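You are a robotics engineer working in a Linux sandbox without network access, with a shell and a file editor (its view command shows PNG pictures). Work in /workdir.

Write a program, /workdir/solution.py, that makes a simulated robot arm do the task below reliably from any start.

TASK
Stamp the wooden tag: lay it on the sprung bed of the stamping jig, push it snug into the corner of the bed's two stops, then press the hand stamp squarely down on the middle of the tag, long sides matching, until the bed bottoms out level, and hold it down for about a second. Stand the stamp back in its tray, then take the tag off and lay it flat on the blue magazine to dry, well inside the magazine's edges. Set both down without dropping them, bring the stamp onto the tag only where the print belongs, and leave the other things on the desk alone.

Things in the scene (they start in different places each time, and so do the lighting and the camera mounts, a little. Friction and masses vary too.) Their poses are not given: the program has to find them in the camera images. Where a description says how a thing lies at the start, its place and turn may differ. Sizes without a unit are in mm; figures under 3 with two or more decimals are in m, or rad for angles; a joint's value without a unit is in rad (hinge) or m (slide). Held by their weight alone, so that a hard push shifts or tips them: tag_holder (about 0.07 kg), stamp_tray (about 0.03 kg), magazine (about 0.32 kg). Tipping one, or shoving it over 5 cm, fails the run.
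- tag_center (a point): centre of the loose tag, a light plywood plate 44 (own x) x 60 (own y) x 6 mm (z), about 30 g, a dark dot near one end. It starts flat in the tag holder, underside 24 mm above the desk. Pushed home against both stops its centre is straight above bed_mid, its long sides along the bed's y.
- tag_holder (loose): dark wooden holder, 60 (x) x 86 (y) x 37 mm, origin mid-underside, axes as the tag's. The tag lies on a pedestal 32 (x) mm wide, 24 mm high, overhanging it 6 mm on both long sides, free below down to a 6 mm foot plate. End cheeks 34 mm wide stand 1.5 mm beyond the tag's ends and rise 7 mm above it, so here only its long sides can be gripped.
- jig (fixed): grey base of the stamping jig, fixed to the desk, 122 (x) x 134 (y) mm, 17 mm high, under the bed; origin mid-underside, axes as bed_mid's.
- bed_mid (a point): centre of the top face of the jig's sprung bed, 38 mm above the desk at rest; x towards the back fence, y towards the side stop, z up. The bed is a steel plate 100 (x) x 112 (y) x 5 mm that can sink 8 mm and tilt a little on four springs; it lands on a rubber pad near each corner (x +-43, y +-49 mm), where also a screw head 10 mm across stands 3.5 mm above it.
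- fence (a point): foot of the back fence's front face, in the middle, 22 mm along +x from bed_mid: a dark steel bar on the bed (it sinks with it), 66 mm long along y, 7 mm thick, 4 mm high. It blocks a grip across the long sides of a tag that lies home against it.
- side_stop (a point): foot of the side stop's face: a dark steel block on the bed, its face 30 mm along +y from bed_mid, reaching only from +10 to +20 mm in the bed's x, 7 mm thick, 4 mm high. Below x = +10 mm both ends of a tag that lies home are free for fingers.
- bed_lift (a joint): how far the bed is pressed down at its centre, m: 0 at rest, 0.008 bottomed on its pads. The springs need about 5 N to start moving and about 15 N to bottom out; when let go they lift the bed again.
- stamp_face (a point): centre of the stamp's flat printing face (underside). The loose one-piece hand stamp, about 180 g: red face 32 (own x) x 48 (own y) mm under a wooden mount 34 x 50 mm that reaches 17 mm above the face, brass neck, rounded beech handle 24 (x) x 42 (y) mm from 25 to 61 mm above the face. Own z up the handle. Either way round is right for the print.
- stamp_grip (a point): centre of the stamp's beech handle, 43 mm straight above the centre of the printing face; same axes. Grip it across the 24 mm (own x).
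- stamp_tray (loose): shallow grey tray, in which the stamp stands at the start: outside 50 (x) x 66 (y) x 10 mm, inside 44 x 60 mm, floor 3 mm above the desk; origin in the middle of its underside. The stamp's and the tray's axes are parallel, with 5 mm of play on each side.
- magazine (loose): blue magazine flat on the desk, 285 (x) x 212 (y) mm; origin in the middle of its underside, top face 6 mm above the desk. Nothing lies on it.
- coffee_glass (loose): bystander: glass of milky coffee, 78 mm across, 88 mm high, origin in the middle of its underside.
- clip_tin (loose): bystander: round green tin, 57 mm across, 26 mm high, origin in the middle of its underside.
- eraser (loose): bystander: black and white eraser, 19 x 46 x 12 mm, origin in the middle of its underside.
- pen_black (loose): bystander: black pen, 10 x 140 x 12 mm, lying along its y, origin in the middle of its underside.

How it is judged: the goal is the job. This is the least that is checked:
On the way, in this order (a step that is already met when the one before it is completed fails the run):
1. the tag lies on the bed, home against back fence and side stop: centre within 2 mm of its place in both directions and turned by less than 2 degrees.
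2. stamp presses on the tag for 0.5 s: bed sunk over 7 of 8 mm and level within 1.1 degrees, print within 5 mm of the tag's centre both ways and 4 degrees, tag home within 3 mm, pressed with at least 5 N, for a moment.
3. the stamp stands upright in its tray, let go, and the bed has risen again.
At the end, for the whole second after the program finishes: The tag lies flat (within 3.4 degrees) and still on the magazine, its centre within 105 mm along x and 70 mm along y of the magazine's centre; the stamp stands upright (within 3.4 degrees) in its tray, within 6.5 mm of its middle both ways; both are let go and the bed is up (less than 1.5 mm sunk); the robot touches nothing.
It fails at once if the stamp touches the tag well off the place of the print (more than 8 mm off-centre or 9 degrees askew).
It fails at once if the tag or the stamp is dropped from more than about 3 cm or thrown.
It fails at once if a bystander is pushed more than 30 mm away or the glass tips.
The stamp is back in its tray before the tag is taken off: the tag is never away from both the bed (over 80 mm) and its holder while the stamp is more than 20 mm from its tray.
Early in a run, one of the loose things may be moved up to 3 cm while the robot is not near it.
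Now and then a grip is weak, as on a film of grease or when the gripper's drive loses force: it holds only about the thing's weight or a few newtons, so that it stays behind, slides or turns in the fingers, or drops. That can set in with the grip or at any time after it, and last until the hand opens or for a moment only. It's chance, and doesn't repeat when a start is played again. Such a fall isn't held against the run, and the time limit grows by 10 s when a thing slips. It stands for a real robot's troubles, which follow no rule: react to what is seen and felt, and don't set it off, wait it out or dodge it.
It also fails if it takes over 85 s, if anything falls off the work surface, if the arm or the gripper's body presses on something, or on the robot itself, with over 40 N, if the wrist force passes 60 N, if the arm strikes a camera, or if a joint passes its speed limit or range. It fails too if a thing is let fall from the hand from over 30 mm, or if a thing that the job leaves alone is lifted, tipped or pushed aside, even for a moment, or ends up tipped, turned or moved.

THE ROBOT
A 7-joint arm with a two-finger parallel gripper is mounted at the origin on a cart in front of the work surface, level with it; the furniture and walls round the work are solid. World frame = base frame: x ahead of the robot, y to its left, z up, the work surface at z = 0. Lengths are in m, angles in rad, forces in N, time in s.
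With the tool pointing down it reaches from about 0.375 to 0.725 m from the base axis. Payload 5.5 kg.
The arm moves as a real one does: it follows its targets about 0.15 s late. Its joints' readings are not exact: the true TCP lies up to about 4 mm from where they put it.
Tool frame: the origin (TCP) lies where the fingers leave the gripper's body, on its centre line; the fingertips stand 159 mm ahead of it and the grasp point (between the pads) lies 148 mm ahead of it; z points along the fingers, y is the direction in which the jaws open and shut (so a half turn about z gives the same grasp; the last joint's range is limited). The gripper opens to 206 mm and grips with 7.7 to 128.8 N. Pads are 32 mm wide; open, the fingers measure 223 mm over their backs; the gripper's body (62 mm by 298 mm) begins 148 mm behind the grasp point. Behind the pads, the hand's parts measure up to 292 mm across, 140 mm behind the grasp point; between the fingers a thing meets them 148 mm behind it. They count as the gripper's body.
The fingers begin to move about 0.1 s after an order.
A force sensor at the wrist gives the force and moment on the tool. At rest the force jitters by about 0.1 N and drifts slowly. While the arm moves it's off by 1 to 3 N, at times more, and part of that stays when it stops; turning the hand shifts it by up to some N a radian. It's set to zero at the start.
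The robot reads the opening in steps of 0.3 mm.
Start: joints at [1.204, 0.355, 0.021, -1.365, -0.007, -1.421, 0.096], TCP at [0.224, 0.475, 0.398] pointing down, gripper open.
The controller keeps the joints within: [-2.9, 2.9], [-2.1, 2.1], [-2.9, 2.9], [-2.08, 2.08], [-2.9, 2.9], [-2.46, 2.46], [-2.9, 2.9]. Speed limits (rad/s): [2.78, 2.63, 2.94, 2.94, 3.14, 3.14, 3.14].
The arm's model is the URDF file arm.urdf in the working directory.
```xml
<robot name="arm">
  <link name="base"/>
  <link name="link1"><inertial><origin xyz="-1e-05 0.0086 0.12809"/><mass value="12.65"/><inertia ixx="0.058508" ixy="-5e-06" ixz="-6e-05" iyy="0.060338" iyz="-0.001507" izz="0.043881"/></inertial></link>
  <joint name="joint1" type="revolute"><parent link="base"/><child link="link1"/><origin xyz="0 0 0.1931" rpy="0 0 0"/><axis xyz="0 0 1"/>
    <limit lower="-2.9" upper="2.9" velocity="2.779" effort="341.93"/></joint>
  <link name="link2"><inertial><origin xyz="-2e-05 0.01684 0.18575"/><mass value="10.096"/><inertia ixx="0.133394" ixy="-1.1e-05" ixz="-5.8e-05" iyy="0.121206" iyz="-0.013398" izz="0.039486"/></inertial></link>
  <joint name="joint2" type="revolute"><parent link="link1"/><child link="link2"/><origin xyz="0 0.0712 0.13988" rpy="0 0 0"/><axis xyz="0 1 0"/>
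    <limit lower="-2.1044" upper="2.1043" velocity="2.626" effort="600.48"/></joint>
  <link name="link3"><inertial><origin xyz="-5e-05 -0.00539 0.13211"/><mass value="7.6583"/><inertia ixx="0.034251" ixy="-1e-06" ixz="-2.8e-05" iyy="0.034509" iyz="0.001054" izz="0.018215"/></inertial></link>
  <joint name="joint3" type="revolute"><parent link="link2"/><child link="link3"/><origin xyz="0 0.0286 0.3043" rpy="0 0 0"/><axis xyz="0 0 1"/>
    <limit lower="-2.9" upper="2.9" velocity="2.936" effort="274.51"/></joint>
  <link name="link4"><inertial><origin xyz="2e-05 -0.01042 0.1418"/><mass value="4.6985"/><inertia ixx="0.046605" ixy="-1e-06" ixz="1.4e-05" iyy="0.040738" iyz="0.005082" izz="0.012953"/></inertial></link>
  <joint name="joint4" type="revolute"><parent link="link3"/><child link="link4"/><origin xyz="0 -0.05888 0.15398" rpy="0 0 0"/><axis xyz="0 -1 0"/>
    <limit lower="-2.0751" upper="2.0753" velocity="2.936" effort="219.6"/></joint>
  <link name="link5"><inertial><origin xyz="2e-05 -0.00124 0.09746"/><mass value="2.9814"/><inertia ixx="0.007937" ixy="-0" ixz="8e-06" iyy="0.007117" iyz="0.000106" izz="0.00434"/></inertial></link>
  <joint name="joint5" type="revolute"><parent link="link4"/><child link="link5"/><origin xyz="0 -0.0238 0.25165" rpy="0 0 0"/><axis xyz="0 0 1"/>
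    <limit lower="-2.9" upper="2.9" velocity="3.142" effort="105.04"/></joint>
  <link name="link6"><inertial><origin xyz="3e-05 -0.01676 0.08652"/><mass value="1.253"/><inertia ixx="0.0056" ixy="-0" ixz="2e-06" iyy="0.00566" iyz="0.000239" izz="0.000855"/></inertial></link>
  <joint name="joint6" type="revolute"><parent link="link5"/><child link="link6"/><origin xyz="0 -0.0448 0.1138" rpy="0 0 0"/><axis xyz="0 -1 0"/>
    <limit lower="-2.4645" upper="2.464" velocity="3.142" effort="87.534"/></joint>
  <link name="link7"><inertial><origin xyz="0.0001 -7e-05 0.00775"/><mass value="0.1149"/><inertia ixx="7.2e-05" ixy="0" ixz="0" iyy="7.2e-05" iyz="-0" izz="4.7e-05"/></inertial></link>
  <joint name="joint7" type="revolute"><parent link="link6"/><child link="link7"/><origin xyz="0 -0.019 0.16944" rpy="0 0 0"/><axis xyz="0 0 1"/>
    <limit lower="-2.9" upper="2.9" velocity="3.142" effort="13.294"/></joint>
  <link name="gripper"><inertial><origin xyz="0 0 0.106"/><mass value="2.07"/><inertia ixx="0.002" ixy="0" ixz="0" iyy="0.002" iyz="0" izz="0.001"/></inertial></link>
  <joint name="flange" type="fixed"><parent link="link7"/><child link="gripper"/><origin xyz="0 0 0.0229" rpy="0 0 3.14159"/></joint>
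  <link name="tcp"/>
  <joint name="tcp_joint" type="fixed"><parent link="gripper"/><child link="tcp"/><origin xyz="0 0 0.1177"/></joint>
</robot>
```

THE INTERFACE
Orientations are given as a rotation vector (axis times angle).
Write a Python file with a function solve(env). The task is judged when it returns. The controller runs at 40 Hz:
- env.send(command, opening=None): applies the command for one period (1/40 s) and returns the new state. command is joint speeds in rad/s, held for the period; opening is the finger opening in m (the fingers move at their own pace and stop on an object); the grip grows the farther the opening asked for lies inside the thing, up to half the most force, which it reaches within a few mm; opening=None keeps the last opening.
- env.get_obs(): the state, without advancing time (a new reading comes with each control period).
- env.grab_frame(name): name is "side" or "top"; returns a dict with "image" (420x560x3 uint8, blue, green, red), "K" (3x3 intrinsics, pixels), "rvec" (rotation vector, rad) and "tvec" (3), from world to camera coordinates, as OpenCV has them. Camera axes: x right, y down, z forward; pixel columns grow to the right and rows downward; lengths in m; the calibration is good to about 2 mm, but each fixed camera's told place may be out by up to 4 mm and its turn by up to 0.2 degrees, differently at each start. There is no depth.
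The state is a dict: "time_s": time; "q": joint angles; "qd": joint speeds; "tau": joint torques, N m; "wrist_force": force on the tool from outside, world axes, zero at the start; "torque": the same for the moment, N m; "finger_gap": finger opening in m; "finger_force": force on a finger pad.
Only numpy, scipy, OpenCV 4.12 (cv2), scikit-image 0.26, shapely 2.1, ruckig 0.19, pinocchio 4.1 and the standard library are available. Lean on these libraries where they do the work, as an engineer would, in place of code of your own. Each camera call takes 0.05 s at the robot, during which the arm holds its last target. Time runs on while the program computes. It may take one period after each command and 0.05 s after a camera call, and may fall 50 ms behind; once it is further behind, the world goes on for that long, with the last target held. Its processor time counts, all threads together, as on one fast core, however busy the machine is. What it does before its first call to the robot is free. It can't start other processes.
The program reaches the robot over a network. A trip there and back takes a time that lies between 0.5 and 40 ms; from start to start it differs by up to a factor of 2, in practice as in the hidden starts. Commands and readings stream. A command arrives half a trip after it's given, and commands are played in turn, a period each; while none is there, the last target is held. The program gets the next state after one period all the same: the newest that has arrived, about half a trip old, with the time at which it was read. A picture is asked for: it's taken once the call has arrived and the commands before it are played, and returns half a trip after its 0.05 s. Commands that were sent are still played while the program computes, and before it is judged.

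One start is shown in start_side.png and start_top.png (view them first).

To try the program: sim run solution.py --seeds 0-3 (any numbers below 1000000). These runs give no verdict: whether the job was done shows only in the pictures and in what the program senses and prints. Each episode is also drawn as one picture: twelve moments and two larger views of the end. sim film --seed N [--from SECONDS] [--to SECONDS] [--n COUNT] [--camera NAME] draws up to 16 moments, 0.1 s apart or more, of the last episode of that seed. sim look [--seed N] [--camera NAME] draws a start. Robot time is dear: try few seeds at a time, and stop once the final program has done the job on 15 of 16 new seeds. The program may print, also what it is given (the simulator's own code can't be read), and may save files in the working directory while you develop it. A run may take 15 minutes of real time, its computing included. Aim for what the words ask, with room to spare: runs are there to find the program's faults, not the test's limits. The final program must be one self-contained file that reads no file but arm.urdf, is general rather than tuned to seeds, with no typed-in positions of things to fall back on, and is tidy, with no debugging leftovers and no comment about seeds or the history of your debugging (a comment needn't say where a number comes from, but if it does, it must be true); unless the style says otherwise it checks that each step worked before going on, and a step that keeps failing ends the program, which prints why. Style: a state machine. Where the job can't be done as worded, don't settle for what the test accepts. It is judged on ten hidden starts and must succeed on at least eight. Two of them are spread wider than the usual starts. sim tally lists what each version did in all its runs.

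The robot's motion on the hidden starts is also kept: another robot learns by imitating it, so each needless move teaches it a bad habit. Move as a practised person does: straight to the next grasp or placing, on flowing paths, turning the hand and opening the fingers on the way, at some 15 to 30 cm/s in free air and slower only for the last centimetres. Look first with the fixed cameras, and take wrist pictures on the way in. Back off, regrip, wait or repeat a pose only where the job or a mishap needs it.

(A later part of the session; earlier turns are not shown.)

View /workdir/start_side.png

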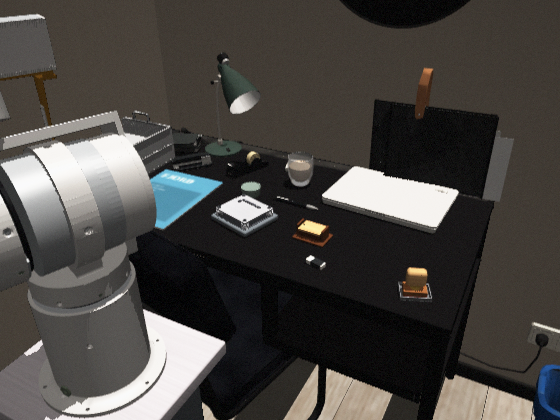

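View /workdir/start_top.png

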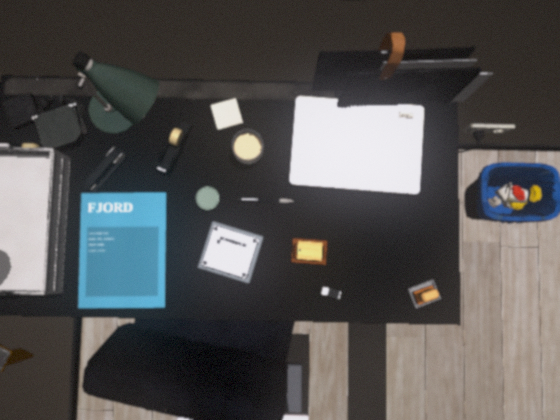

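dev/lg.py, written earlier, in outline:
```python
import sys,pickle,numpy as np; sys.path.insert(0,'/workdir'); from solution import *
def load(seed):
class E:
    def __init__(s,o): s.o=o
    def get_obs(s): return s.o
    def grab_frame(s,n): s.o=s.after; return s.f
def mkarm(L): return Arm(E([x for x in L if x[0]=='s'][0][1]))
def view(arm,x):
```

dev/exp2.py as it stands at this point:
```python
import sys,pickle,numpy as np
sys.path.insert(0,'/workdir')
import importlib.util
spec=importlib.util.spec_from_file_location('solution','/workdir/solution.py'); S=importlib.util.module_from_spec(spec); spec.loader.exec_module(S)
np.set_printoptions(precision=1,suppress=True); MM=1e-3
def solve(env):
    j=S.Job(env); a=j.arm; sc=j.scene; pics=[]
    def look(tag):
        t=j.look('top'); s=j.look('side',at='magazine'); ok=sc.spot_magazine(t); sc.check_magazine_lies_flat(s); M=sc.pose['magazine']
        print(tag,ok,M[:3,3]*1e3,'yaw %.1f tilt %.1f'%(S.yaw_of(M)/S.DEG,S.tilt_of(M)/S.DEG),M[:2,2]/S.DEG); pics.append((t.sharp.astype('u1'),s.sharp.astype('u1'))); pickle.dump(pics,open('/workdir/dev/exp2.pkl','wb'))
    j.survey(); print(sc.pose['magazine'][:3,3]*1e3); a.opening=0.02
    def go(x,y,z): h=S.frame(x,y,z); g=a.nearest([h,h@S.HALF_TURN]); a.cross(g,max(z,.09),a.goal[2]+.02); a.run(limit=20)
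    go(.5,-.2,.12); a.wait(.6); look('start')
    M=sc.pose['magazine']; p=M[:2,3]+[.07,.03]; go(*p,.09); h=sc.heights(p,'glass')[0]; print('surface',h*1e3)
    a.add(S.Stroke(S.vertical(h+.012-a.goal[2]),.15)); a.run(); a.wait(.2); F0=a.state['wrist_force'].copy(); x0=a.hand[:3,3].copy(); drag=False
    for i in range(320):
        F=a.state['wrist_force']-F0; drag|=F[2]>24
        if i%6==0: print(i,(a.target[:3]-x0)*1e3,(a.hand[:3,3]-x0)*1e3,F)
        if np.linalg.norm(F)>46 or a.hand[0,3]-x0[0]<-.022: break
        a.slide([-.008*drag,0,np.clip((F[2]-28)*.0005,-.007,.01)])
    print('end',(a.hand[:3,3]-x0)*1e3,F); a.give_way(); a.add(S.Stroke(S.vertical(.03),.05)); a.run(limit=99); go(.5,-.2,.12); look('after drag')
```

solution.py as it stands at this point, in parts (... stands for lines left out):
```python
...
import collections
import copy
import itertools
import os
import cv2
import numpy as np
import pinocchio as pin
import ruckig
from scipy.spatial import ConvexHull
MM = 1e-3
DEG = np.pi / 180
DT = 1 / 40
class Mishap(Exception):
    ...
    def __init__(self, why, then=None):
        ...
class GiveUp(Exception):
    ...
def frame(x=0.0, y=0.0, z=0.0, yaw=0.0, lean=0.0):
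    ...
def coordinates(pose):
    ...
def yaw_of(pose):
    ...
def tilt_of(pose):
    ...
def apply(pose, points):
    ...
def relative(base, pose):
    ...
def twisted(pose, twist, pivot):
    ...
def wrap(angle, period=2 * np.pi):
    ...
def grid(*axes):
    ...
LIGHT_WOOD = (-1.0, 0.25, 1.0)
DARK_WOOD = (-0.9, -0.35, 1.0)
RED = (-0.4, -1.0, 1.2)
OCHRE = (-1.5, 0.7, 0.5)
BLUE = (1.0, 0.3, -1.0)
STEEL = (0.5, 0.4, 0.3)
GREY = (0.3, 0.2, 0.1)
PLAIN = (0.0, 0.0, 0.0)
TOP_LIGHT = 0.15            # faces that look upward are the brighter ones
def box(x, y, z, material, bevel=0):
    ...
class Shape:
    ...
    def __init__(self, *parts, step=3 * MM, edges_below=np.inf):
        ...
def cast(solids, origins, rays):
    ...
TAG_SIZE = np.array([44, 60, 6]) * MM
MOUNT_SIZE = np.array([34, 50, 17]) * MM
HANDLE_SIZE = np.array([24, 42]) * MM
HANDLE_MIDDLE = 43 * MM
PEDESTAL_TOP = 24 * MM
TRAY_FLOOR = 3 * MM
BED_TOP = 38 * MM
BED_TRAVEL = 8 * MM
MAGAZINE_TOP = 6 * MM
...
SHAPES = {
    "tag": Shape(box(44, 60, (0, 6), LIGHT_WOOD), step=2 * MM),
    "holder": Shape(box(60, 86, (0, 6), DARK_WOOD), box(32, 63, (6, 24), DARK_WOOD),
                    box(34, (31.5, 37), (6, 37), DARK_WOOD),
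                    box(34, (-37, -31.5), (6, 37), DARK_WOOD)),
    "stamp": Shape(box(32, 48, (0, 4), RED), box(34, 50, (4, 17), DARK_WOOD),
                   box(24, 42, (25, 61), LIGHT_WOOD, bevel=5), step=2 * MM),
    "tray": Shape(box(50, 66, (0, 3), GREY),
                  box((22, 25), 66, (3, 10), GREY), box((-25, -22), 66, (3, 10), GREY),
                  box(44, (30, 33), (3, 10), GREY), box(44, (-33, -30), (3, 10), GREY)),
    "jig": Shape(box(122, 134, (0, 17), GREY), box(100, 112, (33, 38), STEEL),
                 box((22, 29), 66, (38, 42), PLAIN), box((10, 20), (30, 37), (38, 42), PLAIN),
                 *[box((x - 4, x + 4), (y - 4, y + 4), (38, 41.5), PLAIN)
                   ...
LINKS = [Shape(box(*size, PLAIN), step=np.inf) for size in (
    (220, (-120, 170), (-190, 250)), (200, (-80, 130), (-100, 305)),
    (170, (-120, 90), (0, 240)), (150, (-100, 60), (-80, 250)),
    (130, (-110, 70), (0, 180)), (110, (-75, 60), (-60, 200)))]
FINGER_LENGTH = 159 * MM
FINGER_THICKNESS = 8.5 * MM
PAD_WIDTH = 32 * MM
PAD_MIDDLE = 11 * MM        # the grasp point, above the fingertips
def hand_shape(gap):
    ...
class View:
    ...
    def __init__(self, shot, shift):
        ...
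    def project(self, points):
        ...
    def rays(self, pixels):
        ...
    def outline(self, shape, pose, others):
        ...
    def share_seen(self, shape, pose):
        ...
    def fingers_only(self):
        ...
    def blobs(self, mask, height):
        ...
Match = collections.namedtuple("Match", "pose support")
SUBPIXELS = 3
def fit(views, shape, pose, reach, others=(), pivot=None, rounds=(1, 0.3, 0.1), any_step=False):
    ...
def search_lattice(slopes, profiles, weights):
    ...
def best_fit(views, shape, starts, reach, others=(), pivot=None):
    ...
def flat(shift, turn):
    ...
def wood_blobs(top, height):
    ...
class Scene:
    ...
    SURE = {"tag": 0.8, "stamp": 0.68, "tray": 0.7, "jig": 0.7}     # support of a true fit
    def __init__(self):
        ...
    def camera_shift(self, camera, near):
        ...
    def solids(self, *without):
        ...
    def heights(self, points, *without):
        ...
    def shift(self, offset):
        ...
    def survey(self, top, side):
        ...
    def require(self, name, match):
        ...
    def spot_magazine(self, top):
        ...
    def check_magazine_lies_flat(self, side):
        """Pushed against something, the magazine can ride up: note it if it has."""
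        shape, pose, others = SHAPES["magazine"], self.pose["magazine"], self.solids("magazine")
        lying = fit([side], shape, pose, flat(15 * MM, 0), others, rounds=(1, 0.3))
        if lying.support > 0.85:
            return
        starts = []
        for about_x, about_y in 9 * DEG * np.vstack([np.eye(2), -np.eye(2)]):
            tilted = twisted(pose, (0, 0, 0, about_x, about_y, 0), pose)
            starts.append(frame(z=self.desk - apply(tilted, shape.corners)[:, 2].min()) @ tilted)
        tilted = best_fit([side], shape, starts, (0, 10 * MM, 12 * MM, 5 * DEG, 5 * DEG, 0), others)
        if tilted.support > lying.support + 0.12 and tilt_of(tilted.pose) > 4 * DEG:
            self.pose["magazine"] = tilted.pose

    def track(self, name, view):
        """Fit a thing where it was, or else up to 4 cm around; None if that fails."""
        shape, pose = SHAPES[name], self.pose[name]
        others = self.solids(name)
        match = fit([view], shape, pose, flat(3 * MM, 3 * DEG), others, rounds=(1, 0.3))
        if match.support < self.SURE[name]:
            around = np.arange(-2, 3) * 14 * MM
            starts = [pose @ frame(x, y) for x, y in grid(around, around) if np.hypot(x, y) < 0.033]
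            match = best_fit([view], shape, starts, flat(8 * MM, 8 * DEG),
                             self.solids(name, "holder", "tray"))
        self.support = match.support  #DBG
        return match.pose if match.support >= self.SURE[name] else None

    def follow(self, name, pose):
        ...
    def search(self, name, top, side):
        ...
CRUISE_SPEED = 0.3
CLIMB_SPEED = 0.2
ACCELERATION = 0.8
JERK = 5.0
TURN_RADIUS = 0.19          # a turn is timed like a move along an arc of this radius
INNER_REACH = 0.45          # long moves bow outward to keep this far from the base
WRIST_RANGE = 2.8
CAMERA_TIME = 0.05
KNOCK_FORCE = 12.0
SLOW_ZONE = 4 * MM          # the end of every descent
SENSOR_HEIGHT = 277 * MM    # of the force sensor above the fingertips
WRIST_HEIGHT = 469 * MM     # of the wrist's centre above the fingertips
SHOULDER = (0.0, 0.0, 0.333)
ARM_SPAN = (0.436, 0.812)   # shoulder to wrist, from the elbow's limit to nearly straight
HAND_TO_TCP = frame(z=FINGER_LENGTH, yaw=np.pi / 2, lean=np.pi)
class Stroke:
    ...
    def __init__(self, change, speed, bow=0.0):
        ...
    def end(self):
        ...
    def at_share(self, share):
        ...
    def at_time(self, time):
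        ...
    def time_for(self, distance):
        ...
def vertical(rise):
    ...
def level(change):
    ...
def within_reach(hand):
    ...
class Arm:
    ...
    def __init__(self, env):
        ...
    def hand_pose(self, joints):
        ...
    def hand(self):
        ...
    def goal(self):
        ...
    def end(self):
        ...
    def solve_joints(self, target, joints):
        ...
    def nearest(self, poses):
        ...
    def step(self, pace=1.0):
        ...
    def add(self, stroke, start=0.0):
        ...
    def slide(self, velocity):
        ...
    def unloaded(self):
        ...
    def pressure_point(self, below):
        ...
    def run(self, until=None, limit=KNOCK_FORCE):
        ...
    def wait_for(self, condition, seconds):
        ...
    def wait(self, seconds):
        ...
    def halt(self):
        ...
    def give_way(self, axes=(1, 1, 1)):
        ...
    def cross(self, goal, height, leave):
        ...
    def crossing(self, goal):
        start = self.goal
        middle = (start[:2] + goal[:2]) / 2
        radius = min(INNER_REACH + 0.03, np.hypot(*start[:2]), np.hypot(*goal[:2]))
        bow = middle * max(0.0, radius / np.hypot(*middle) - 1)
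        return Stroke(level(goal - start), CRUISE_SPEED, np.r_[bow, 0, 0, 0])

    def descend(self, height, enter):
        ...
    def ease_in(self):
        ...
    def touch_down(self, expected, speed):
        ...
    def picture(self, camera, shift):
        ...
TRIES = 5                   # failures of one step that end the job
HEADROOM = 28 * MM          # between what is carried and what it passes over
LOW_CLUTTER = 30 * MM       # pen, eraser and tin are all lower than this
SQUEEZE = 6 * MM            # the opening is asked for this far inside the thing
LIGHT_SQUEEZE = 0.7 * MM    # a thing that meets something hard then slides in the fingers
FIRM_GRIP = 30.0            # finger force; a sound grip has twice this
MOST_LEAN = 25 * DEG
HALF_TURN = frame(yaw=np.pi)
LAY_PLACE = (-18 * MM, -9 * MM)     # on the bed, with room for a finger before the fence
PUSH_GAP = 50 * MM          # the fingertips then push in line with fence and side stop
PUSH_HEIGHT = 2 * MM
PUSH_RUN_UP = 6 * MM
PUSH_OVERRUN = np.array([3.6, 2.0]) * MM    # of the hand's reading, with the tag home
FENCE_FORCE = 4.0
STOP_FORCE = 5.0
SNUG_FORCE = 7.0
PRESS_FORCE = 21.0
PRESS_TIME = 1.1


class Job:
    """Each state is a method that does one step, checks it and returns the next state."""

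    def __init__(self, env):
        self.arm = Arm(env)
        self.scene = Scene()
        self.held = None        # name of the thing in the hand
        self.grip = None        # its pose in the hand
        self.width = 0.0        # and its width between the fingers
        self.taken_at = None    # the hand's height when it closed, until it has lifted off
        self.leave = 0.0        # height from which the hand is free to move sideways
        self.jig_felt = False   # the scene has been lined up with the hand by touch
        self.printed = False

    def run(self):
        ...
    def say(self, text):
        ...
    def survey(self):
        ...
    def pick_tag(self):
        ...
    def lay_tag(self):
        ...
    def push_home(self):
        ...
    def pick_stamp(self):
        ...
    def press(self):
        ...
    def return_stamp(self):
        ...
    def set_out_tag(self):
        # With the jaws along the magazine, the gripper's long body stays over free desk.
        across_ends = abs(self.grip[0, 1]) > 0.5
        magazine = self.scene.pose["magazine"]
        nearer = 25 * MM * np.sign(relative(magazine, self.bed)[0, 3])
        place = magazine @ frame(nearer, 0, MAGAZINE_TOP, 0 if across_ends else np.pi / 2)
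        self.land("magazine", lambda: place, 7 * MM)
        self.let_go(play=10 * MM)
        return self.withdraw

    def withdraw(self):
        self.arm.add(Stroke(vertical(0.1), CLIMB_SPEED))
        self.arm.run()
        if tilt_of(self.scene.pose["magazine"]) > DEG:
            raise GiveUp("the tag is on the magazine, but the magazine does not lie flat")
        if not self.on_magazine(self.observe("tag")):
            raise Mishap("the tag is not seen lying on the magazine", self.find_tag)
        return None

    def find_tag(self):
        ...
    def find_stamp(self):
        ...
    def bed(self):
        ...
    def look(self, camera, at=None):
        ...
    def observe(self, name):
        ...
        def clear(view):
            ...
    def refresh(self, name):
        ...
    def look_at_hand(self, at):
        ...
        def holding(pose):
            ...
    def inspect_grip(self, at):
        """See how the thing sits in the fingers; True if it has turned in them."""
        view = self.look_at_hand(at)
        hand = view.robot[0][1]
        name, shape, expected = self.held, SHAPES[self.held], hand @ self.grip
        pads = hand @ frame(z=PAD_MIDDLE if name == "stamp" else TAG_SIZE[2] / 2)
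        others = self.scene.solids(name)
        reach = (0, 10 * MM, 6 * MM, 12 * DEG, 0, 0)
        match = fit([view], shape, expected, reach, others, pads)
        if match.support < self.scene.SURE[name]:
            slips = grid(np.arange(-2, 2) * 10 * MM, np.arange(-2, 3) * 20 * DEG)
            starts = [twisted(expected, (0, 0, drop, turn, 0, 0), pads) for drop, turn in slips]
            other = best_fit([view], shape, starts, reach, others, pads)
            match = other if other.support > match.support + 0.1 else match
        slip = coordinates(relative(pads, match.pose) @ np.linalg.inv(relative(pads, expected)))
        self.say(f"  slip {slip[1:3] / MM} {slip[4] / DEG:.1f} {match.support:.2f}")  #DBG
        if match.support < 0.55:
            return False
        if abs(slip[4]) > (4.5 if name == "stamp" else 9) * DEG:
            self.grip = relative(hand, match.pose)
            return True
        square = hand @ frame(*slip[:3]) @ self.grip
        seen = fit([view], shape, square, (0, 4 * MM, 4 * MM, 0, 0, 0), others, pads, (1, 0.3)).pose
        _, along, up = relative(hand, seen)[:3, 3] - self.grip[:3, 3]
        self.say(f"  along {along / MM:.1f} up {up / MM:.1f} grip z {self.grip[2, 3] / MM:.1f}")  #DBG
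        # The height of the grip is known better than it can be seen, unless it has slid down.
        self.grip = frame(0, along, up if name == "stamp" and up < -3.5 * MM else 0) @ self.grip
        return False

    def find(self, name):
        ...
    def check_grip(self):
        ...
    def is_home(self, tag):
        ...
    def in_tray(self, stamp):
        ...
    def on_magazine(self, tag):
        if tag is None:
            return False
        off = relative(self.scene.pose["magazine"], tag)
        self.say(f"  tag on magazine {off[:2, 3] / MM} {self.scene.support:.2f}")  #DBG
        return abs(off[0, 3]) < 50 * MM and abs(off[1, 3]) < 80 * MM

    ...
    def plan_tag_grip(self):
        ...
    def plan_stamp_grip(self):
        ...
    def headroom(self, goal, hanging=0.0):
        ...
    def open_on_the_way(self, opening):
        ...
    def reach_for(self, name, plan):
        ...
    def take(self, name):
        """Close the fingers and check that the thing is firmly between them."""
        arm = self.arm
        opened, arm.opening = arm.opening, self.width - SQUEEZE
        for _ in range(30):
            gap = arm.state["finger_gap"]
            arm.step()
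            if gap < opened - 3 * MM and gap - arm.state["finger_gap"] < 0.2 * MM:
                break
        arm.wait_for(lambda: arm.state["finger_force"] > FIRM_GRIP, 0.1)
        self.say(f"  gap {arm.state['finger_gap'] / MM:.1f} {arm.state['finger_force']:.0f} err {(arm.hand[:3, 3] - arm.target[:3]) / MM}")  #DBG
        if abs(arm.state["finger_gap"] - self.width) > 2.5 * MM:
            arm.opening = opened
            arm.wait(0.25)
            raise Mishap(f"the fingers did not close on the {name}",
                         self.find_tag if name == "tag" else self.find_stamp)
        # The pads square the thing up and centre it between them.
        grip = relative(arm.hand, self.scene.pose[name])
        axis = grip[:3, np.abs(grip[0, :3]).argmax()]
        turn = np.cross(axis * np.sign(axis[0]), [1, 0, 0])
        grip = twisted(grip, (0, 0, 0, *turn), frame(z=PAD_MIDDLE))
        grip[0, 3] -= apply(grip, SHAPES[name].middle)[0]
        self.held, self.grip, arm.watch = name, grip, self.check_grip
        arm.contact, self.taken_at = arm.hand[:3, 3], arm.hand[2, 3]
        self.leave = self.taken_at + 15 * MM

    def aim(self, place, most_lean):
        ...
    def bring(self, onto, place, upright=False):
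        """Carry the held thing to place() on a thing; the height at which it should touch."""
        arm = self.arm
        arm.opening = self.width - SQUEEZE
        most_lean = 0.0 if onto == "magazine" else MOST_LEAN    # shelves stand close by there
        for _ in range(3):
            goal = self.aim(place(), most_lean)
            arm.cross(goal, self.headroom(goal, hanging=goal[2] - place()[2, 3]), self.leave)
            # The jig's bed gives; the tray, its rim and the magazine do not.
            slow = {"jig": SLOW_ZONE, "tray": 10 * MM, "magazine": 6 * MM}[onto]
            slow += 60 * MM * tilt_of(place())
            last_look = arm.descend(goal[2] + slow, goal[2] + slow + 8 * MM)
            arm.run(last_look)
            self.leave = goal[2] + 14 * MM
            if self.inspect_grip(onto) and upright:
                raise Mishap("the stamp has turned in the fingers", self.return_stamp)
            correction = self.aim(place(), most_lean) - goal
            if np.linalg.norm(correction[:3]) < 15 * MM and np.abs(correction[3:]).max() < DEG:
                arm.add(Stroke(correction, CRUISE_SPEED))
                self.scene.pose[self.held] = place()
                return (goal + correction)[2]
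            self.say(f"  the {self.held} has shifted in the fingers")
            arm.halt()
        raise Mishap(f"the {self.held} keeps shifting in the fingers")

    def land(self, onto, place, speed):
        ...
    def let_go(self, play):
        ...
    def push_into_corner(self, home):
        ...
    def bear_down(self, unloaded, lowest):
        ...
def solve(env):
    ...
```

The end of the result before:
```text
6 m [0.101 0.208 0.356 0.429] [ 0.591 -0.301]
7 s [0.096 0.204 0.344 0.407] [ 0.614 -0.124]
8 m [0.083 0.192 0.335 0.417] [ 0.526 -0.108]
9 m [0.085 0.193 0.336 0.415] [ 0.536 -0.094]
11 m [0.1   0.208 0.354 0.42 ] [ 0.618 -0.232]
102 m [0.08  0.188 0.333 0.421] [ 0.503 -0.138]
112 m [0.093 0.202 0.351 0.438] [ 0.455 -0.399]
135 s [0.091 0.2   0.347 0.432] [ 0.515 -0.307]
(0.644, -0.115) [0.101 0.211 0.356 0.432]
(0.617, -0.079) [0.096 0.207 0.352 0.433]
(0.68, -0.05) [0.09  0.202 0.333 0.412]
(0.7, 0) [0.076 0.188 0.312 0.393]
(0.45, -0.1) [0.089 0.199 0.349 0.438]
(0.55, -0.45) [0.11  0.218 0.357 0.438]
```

```bash
cd /workdir; python3 - <<'E'
s=open('dev/exp2.py').read()
s=s.replace("p=M[:2,3]+[.07,.03]; go(*p,.09)","p=M[:2,3]+[.02,-.03]; go(*p,.06)").replace("max(z,.09)","max(z,.07)").replace("go(.5,-.2,.12); a.wait(.6)","go(.5,-.15,.08); a.wait(.3)").replace("go(.5,-.2,.12); look","go(.5,-.15,.08); look")
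s=s.replace("a.slide([-.008*drag,0,","a.slide([-.007*drag,-.004*drag,").replace("range(320)","range(260)")
open('dev/exp2.py','w').write(s)
E
sim run dev/exp2.py --seeds 135
```

```text
seed 135: ran (13.02 s, 0.19 s of it while the program computed)
  peaks (forces smoothed over 0.04 s; joint_speed as a share of its limit): {'wrist_N': 51.28, 'joint_speed': 0.26}
  printed:
    [537.4 312.9   0. ]
    start True [552.7 313.8   0. ] yaw -88.8 tilt 0.0 [0. 0.]
    surface 5.999999999006023
    0 [ 1.2 -0.2  0.2] [0. 0. 0.] [0. 0. 0.]
    6 [ 1.2 -0.2 -0.9] [0.4 0.2 0. ] [-0.2 -0.2 -0.4]
    12 [ 1.2 -0.2 -1.9] [ 0.7  0.4 -0.2] [-0.6 -0.5  0.6]
    18 [ 1.2 -0.2 -3. ] [ 0.6  0.4 -1.1] [-1.4  0.4  4. ]
    24 [ 1.2 -0.2 -4. ] [ 0.5  0.4 -2.1] [-2.6  0.6  7. ]
    30 [ 1.2 -0.2 -5.1] [ 0.4  0.4 -3. ] [-4.2  0.9 10.1]
    36 [ 1.2 -0.2 -6.1] [ 0.4  0.3 -3.9] [-5.6  1.3 13.6]
    42 [ 1.2 -0.2 -7.1] [ 0.3  0.3 -4.7] [-6.9  1.3 17.1]
    48 [ 1.2 -0.2 -7.8] [ 0.2  0.3 -5.5] [-8.1  1.4 20.8]
    54 [ 1.2 -0.2 -8.2] [ 0.2  0.3 -6. ] [-8.9  1.6 23.3]
    60 [ 0.6 -0.5 -8.6] [ 0.2  0.3 -6.4] [-9.4  1.5 24.8]
    66 [-0.4 -1.1 -8.6] [ 0.1  0.3 -7.1] [-7.5  3.6 31.8]
    72 [-1.5 -1.7 -8. ] [-0.   0.3 -8. ] [-4.2  6.8 41.8]
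    end [-0.1  0.2 -8.3] [-2.2  7.9 45.3]
    after drag True [552.7 314.3   0. ] yaw -88.8 tilt 0.0 [0. 0.]
seed 135 drawn, picture: /workdir/pics/film_85_135.png
1 run
```

```bash
cd /workdir/dev; python3 - <<'E'
from lg import *
P=pickle.load(open('exp2.pkl','rb')); g=lambda im:np.uint8(255*(im/255)**.5)
z=lambda im,k:cv2.resize(g(im),None,fx=k,fy=k,interpolation=cv2.INTER_CUBIC)
row1=[z(s[140:230,135:225],6) for t,s in P]+[z(P[0][0][130:190,60:120],9)]
L=load(3); F=[x for x in L if x[0]=='f']
row2=[z(F[3][2]['image'][145:190,165:210],12),z(P[0][1][145:190,165:210],12),z(F[5][2]['image'][130:190,70:130] if F[5][1]=='top' else F[0][2]['image'][130:190,70:130],9)]
cv2.imwrite('/workdir/pics/a.png',np.vstack([np.hstack(row1),np.hstack(row2)]))
E
```

View /workdir/pics/a.png

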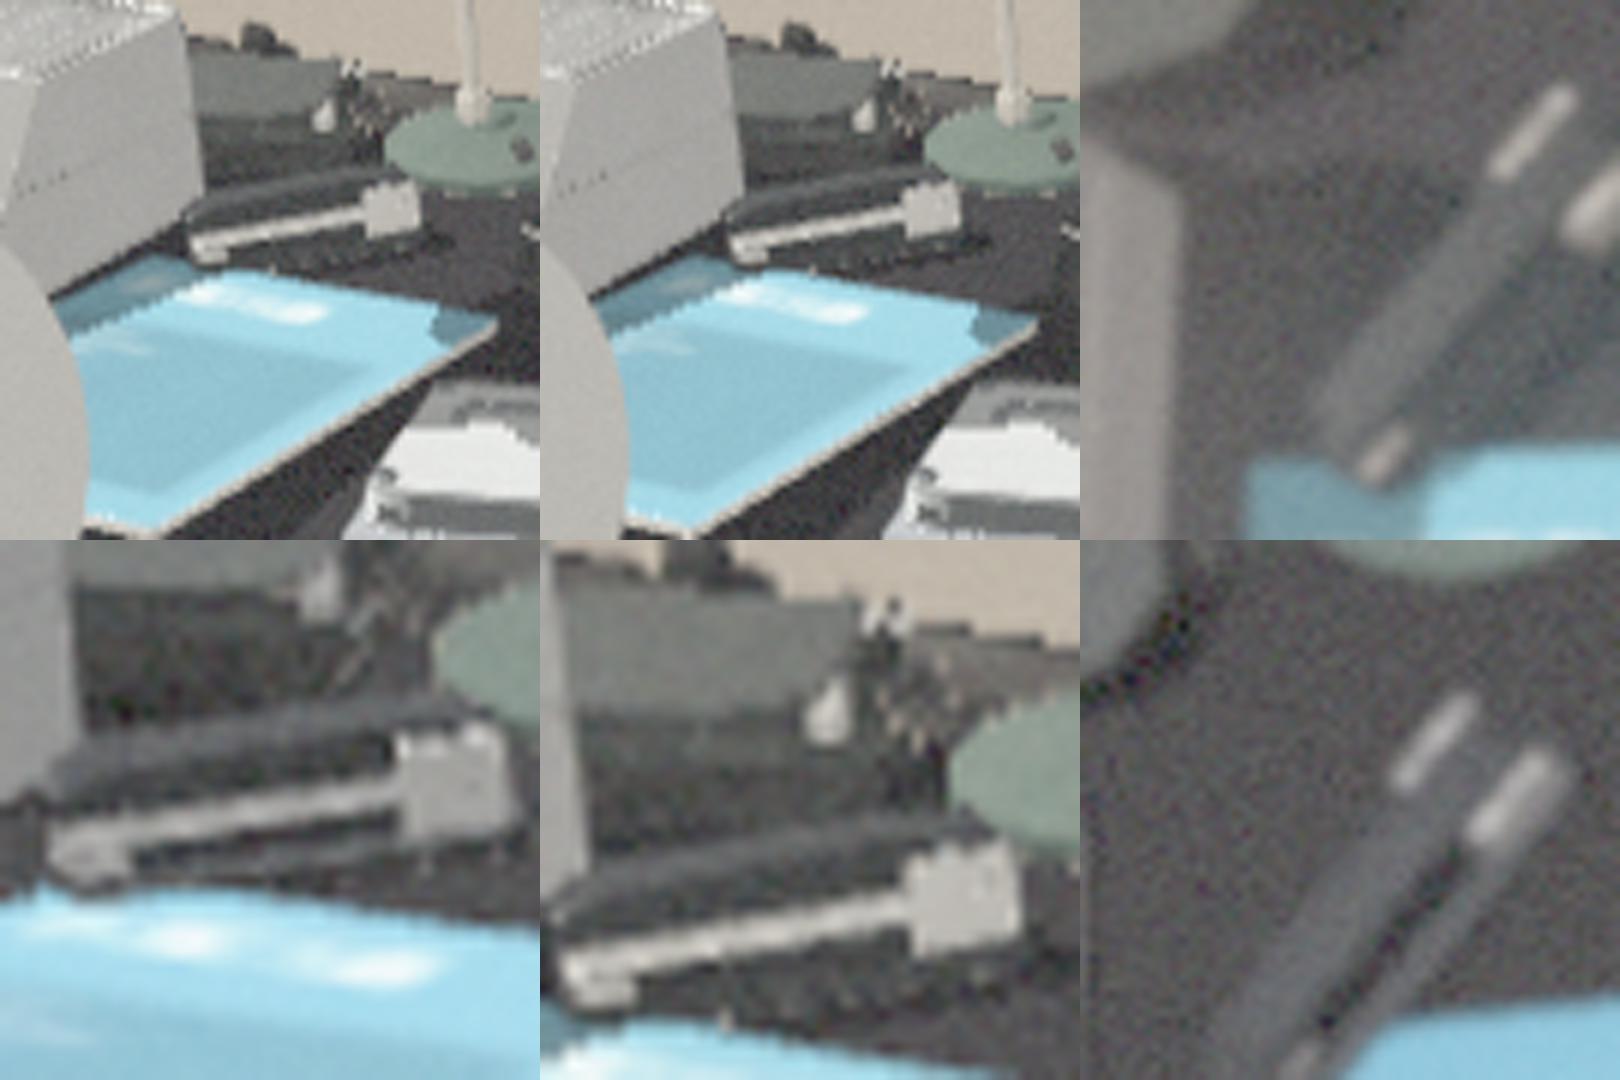

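```bash
cd /workdir/dev; python3 - <<'E'
from lg import *
np.set_printoptions(precision=3)
ims=[]
for s in (135,104):
  d=pickle.load(open(f'starts/{s}.pkl','rb'))
  for cam in ('top','side'):
    v=View(d[cam],np.zeros(3)); x0,y0=((50,40) if cam=='top' else (130,30)); k=5
    im=cv2.resize(np.uint8(255*(d[cam]['image'][y0:y0+170,x0:x0+170]/255)**.5),None,fx=k,fy=k,interpolation=cv2.INTER_CUBIC)
    for x in np.arange(.65,.91,.05):
        for y in np.arange(.1,.46,.05):
            u=(v.project(np.array([x,y,0]))-[x0,y0]+.5)*k; cv2.circle(im,tuple(u.astype(int).tolist()),3,(0,0,255) if abs(x-.7)+abs(y-.25)<.01 else (0,255,0),-1)
    ims.append(im)
cv2.imwrite('/workdir/pics/a.png',np.vstack([np.hstack(ims[:2]),np.hstack(ims[2:])]))
E
```

View /workdir/pics/a.png

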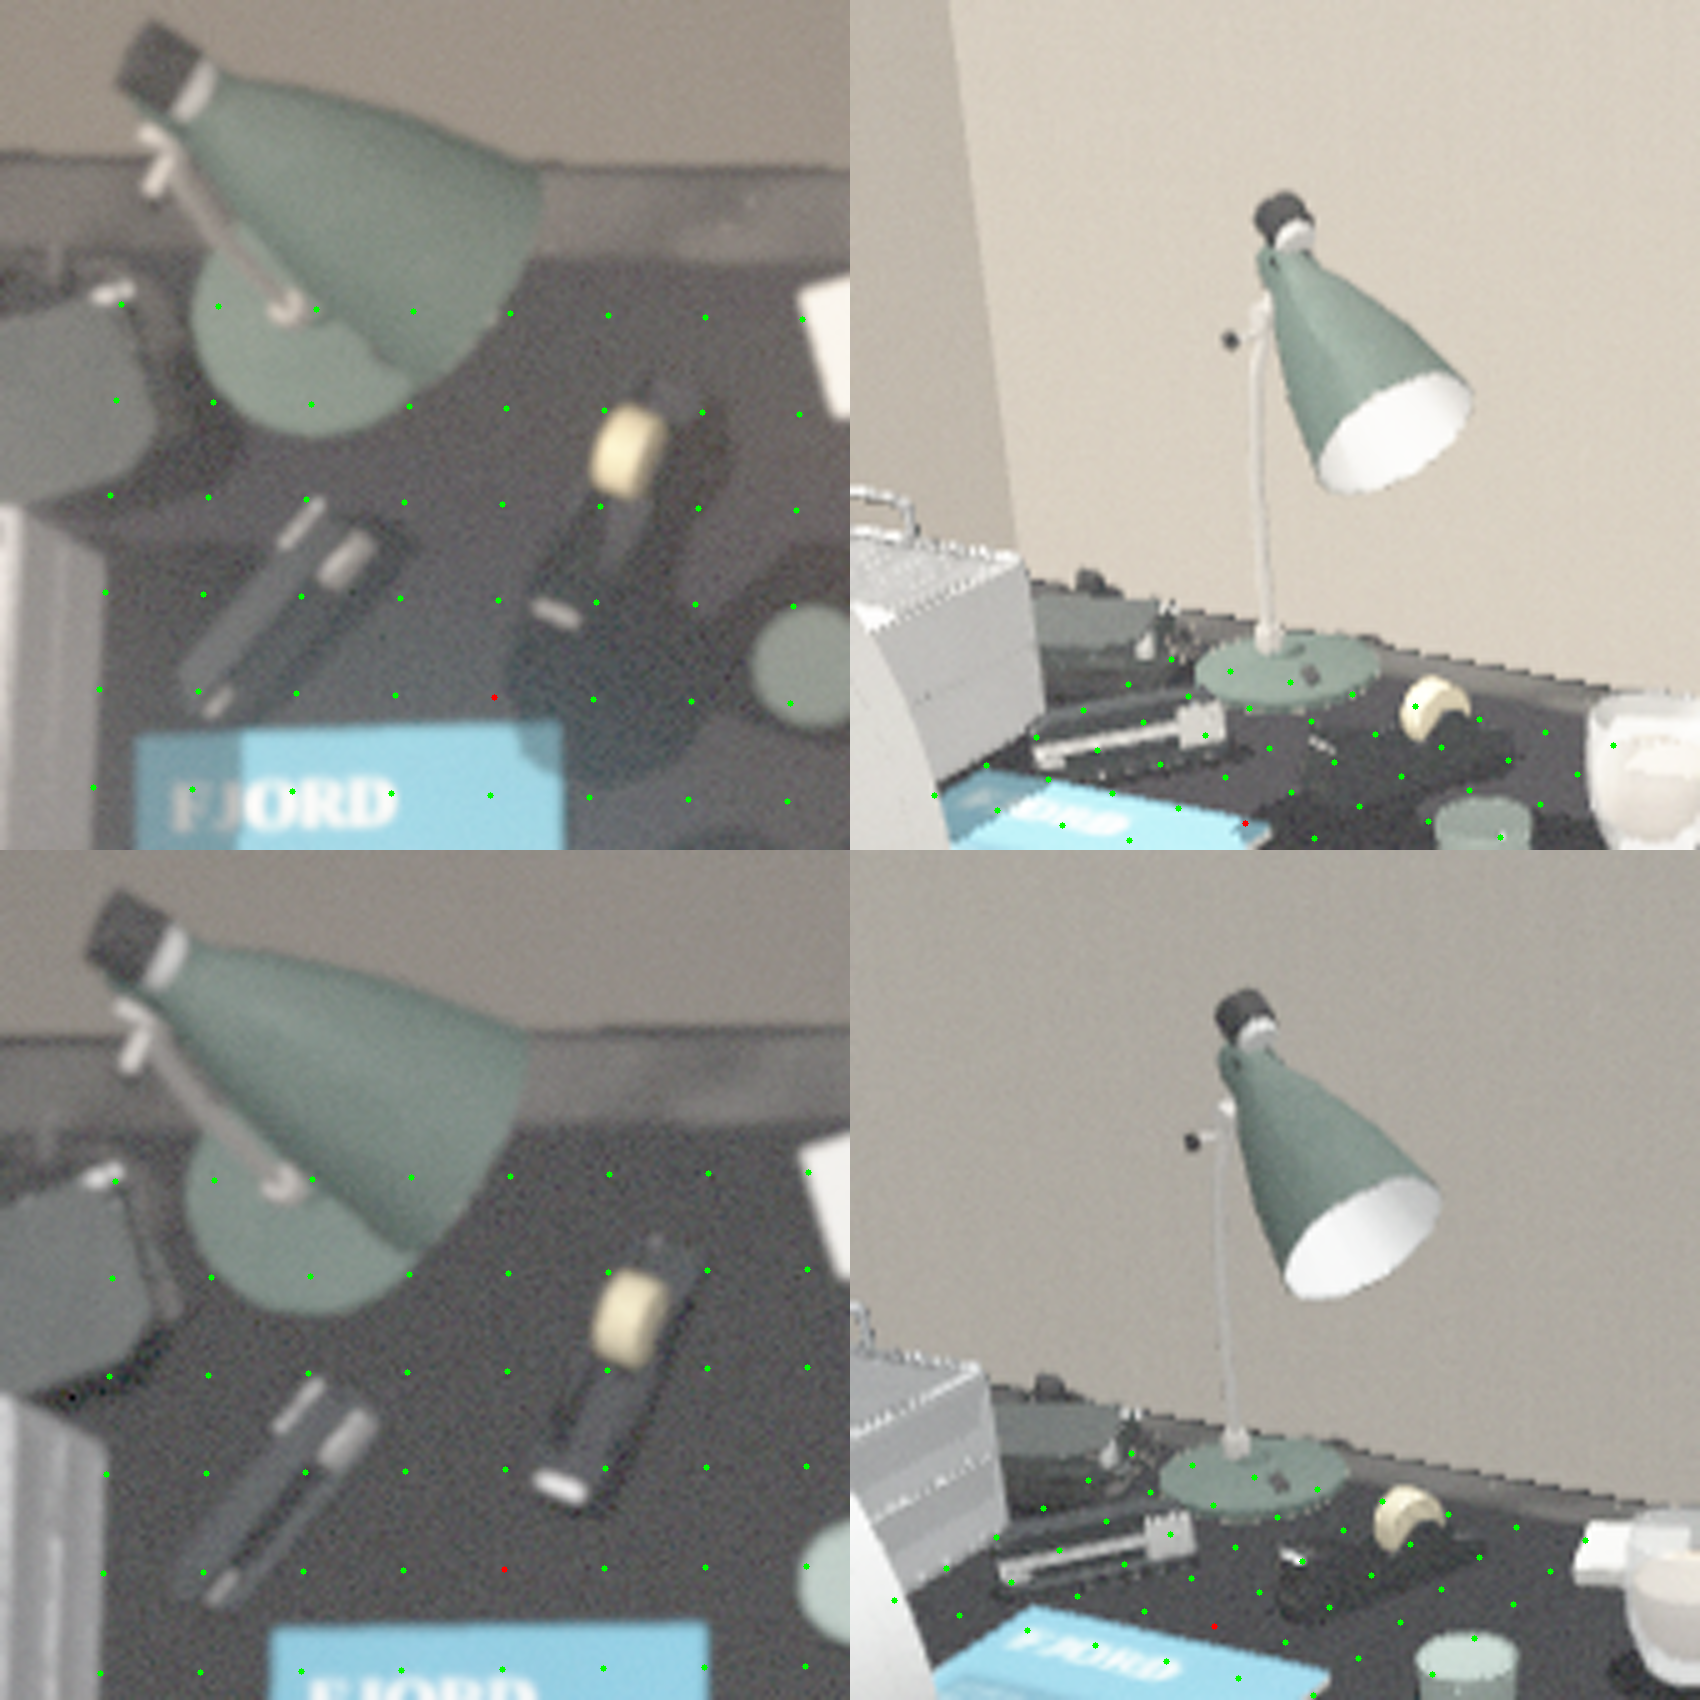

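```bash
cd /workdir; cat > dev/exp3.py <<'E'
import sys,pickle,numpy as np
sys.path.insert(0,'/workdir')
import importlib.util
spec=importlib.util.spec_from_file_location('solution','/workdir/solution.py'); S=importlib.util.module_from_spec(spec); spec.loader.exec_module(S)
np.set_printoptions(precision=1,suppress=True); MM=1e-3
def solve(env):
    j=S.Job(env); a=j.arm; sc=j.scene; pics=[]
    def look(tag):
        t=j.look('top'); s=j.look('side',at='magazine'); ok=sc.spot_magazine(t); M=sc.pose['magazine']; sc.check_magazine_lies_flat(s)
        print(tag,ok,M[:3,3]*1e3,'yaw %.1f tilt %.1f'%(S.yaw_of(M)/S.DEG,S.tilt_of(sc.pose['magazine'])/S.DEG)); pics.append((t.sharp.astype('u1'),s.sharp.astype('u1'))); pickle.dump(pics,open('/workdir/dev/exp3_%d.pkl'%(y0*1e3),'wb')); return M
    j.survey(); y0=sc.pose['magazine'][1,3]; print(sc.pose['magazine'][:3,3]*1e3); a.opening=0.004
    def go(x,y,z): h=S.frame(x,y,z,np.pi/2); g=a.nearest([h,h@S.HALF_TURN]); a.cross(g,z,a.goal[2]+.02); a.run(limit=20)
    go(.5,-.15,.08); a.wait(.3); M=look('start')
    p=M[:2,3]+[.1425+.016+.014,-.03]; go(*p,.06)
    a.add(S.Stroke(S.vertical(.005-a.goal[2]),.1)); a.ease_in(); a.wait(.2); F0=a.state['wrist_force'].copy(); x0=a.hand[:3,3].copy(); print(x0*1e3)
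    for i in range(240):
        F=a.state['wrist_force']-F0
        if i%6==0: print(i,(a.target[:3]-x0)*1e3,(a.hand[:3,3]-x0)*1e3,F)
        if np.linalg.norm(F)>42 or a.hand[0,3]-x0[0]<-.05: break
        a.slide([-.012,0,0])
    print('end',(a.hand[:3,3]-x0)*1e3,F); a.give_way(); a.add(S.Stroke(np.array([.006,0,0,0,0]),.05)); a.run(limit=99); a.add(S.Stroke(S.vertical(.05),.1)); a.run(limit=99); go(.5,-.15,.08); look('after')
E
sim run dev/exp3.py --seeds 135,3
```

```text
seed 135: stopped at 7.88 s: the force at the wrist passed 60 N (7.88 s, 0.18 s of it while the program computed)
  peaks (forces smoothed over 0.04 s; joint_speed as a share of its limit): {'wrist_N': 60.71, 'joint_speed': 0.44}
  printed:
    [537.4 312.9   0. ]
    start True [552.7 313.9   0. ] yaw -88.8 tilt 0.0
    [726.  284.1   2.1]
    0 [-0.8 -0.3 -1.1] [0. 0. 0.] [0. 0. 0.]
    6 [-2.6 -0.3 -1.1] [-0.2 -0.1 -0.8] [-0.2  0.5  0.6]
    end [-0.9 -0.4 -2.1] [-3.1  5.3 76.8]
seed 3: ran (12.41 s, 0.16 s of it while the program computed)
  peaks (forces smoothed over 0.04 s; joint_speed as a share of its limit): {'wrist_N': 54.1, 'joint_speed': 0.54}
  printed:
    [547.8 289.    0. ]
    start True [571.1 287.7   0. ] yaw -86.9 tilt 7.9
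    [744.3 258.    1.9]
    0 [-0.7 -0.3 -0.9] [0. 0. 0.] [0. 0. 0.]
    6 [-2.5 -0.3 -0.9] [-0.2 -0.  -0.9] [ 0.6 -0.   0.8]
    end [-0.6 -0.3 -1.9] [-4.2  3.3 44. ]
    after True [571.2 287.9   0. ] yaw -86.8 tilt 8.1
seed 3 drawn, picture: /workdir/pics/film_87_3.png
seed 135 drawn, picture: /workdir/pics/film_87_135.png
2 run
```

```bash
cd /workdir; python3 - <<'E'
s=open('dev/exp3.py').read()
s=s.replace("S.vertical(.005-a.goal[2])","S.vertical(.009-a.goal[2])").replace("a.slide([-.012,0,0])","a.slide([-.012,0,-.005*(a.hand[0,3]-x0[0]<-.003 and a.target[2]>.0012)])").replace("+.016+.014","+.016+.016").replace(">42",">38")
open('dev/exp3.py','w').write(s)
E
sim run dev/exp3.py --seeds 135,3
```

```text
seed 135: ran (14.0 s, 0.2 s of it while the program computed)
  peaks (forces smoothed over 0.04 s; joint_speed as a share of its limit): {'wrist_N': 41.08, 'joint_speed': 0.45}
  printed:
    [537.4 312.9   0. ]
    start True [552.7 313.9   0. ] yaw -88.8 tilt 0.0
    [728.  284.1   6.1]
    0 [-0.8 -0.2 -1.1] [0. 0. 0.] [0. 0. 0.]
    6 [-2.6 -0.2 -1.1] [-0.2 -0.1 -0.9] [0.4 0.1 0.5]
    12 [-4.4 -0.2 -1.3] [-3.7 -1.6 -5.2] [-0.4  0.3 -0.5]
    18 [-6.2 -0.2 -2. ] [-5.4 -2.2 -4.5] [-0.1 -0.2 -0.5]
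    24 [-8.  -0.2 -2.8] [-5.2 -2.1 -2. ] [-0.  -0.   0.4]
    30 [-9.8 -0.2 -3.5] [-6.7 -2.7 -2.3] [-0.1  0.1  0.3]
    36 [-11.6  -0.2  -4.3] [-8.9 -2.1 -3.3] [ 0.1 -0.2 -0. ]
    42 [-13.4  -0.2  -5. ] [-10.9  -0.9  -3.8] [ 3.9 -3.6  1.4]
    48 [-15.2  -0.2  -5. ] [-11.1  -0.6  -3.8] [ 9.9 -4.9  0.6]
    54 [-17.   -0.2  -5. ] [-11.4  -0.6  -3.6] [16.4 -4.8 -3.3]
    60 [-18.8  -0.2  -5. ] [-11.6  -0.7  -3.4] [23.5 -4.7 -8. ]
    66 [-20.6  -0.2  -5. ] [-11.8  -0.7  -3.3] [ 30.9  -4.8 -13. ]
    end [-11.8  -0.7  -3.2] [ 34.4  -4.6 -15.7]
    after True [552.7 314.2   0. ] yaw -88.8 tilt 0.0
seed 3: ran (14.23 s, 0.18 s of it while the program computed)
  peaks (forces smoothed over 0.04 s; joint_speed as a share of its limit): {'wrist_N': 41.35, 'joint_speed': 0.5}
  printed:
    [547.8 289.    0. ]
    start True [571.1 287.9   0. ] yaw -86.8 tilt 7.9
    [746.3 258.    5.8]
    0 [-0.7 -0.2 -0.8] [0. 0. 0.] [0. 0. 0.]
    6 [-2.5 -0.2 -0.8] [-0.1 -0.  -0.9] [ 0.2 -0.1  0.3]
    12 [-4.3 -0.2 -1. ] [-3.9 -1.4 -5.3] [-0.3  0.2 -1. ]
    18 [-6.1 -0.2 -1.7] [-5.2 -1.9 -3.8] [-0.3  0.1 -0.2]
    24 [-7.9 -0.2 -2.5] [-5.2 -1.8 -1.5] [0.  0.2 0.1]
    30 [-9.7 -0.2 -3.2] [-6.8 -2.3 -2. ] [-0.1  0.1 -0. ]
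    36 [-11.5  -0.2  -4. ] [-8.7 -2.4 -3. ] [ 0.3 -0.1 -0.2]
    42 [-13.3  -0.2  -4.7] [-10.9  -1.   -3.6] [-0.3 -0.1 -0.5]
    48 [-15.1  -0.2  -4.7] [-12.9  -0.3  -4.1] [ 0.2  0.1 -0.2]
    54 [-16.9  -0.2  -4.7] [-14.   -0.1  -4.1] [ 6.2 -3.  -2.4]
    60 [-18.7  -0.2  -4.7] [-14.3  -0.1  -3.9] [13.1 -3.5 -6. ]
    66 [-20.5  -0.2  -4.7] [-14.6  -0.2  -3.7] [19.3 -3.2 -9.6]
    72 [-22.3  -0.2  -4.7] [-14.9  -0.2  -3.4] [ 26.   -3.3 -13.2]
    78 [-24.1  -0.2  -4.7] [-15.2  -0.3  -3.2] [ 32.3  -3.2 -16.8]
    end [-15.3  -0.3  -3.1] [ 34.4  -3.4 -17.7]
    after True [571.1 287.8   0. ] yaw -86.9 tilt 8.0
seed 3 drawn, picture: /workdir/pics/film_89_3.png
seed 135 drawn, picture: /workdir/pics/film_89_135.png
2 run
```

```bash
cd /workdir; cat > dev/p10.py <<'E'
exec(open('dev/ed.py').read())
between('''        lying = fit([side], shape, pose, flat(15 * MM, 0)''','''    def track(self''','''        starts = [frame(z=5 * MM) @ pose]
        for about_x, about_y in 7 * DEG * np.vstack([np.eye(2), -np.eye(2)]):
            tilted = twisted(pose, (0, 0, 0, about_x, about_y, 0), pose)
            starts.append(frame(z=self.desk - apply(tilted, shape.corners)[:, 2].min()) @ tilted)
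        match = best_fit([side], shape, starts, (0, 10 * MM, 12 * MM, 5 * DEG, 5 * DEG, 0), others)
        raised = match.pose[2, 3] > self.desk + 8 * MM
        if match.support > 0.75 and raised and tilt_of(match.pose) > 3 * DEG:
            self.pose["magazine"] = match.pose

''')
rep('''"""Pushed against something, the magazine can ride up: note it if it has."""''','''"""Shoved under something, the magazine is levered off the desk: note it if so."""''')
rep("radius = min(INNER_REACH + 0.03, ","radius = min(INNER_REACH, ")
rep('''        nearer = 25 * MM * np.sign''','''        nearer = SET_OUT_SHIFT * np.sign''')
rep('''PRESS_TIME = 1.1
''','''PRESS_TIME = 1.1
SET_OUT_SHIFT = 38 * MM     # from the magazine's middle towards the jig, away from the shelf
''')
rep("Stroke(vertical(0.1), CLIMB_SPEED)","Stroke(vertical(0.07), CLIMB_SPEED)")
rep("return abs(off[0, 3]) < 50 * MM and","return abs(off[0, 3]) < 58 * MM and")
rep("# shelves stand close by there","# a shelf hangs close by there")
rep('''        if tilt_of(self.scene.pose["magazine"]) > DEG:
            raise GiveUp("the tag is on the magazine, but the magazine does not lie flat")
''','''        if tilt_of(self.scene.pose["magazine"]) > DEG:
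            raise GiveUp("the tag is on the magazine, but not flat: the magazine is wedged askew")
''')
# the stamp goes back by the grip as it was taken
rep('''        self.width = 0.0        # and''','''        self.grip_as_taken = None
        self.width = 0.0        # and''')
rep('''        self.held, self.grip, arm.watch = name, grip, self.check_grip
''','''        self.held, arm.watch = name, self.check_grip
        self.grip = self.grip_as_taken = grip
''')
rep('''        # The height of the grip is known better''','''        to_taken = self.grip_as_taken[1, 3] - self.grip[1, 3]
        if at == "tray" and abs(along - to_taken) < 5 * MM:
            along = to_taken    # what put the grip off centre at the tray will undo it there
        # The height of the grip is known better''')
save()
E
python3 dev/p10.py; cd dev; python3 - <<'E'
from lg import *
import glob,time
d=pickle.load(open('starts/135.pkl','rb'))
for f in ('exp2.pkl','exp3_312.pkl'):
  for t,s in pickle.load(open(f,'rb')):
    sc=Scene(); sc.survey(View(d['top'],np.zeros(3)),View(d['side'],np.zeros(3))); sc.spot_magazine(View(dict(d['top'],image=t),np.zeros(3)))
    v=View(dict(d['side'],image=s),sc.camera_shift('side',sc.pose['magazine'][:3,3])); L=load(135); arm=mkarm(L); q=arm.joints
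    for i in range(30): q=arm.solve_joints(np.array([.5,-.15,.08,0,0]),q)
    arm.hand_pose(q); v.robot=[(link, arm.data.oMi[i].homogeneous) for i, link in enumerate(LINKS, 1)]
    sc.check_magazine_lies_flat(v); print('135 exp','%.1f'%(tilt_of(sc.pose['magazine'])/DEG),sc.pose['magazine'][2,3]*1e3)
for seed in (3,135,108,102,112,113,6,7,8,9,10,11,12,0,1,2,4,5,107):
    L=load(seed); arm=mkarm(L); F=[x for x in L if x[0]=='f']; print(seed,end=': ')
    sc=Scene(); sc.pose=dict(F[-1][5]); sc.pose.pop('tag',0); sc.desk=0
    tops=[x for x in F if x[1]=='top' and x[3]['time_s']>12]
    for x in [x for x in F if x[1]=='side' and x[3]['time_s']>12]:
        v=view(arm,x); sc.spot_magazine(view(arm,tops[0]))
        if v.robot[0][1][1,3]<-.1: t=time.process_time(); sc.check_magazine_lies_flat(v); t=time.process_time()-t; print('%.0f'%(tilt_of(sc.pose['magazine'])/DEG),end=' ')
    print('%.3f'%t)
E
```

```text
135 exp 0.0 0.0
135 exp 0.0 0.0
135 exp 0.0 0.0
135 exp 0.0 0.0
3: 8 8 8 8 0.024
135: 5 5 5 0.026
108: 0 0 0 0 0 0 0.024
102: 0 0 0 0 0.024
112: 0 0 0 0 0.021
113: 0 0 0 0.028
6: 0 0 0 0 0.027
7: 0 0 0 0.022
8: 0 0 0 0 0 0 0 0 0.026
9: 0 0 0 0.029
10: 0 0 0 0.027
11: 0 0 0 0 0 0.019
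12: 0 0 0 0.024
0: 0 0 0.026
1: 0 0 0.029
2: 0 0 0 0 0 0 0.024
4: 0 0 0 0 0 0 0 0.028
5: 0 0 0.023
107: 0 0.028
```

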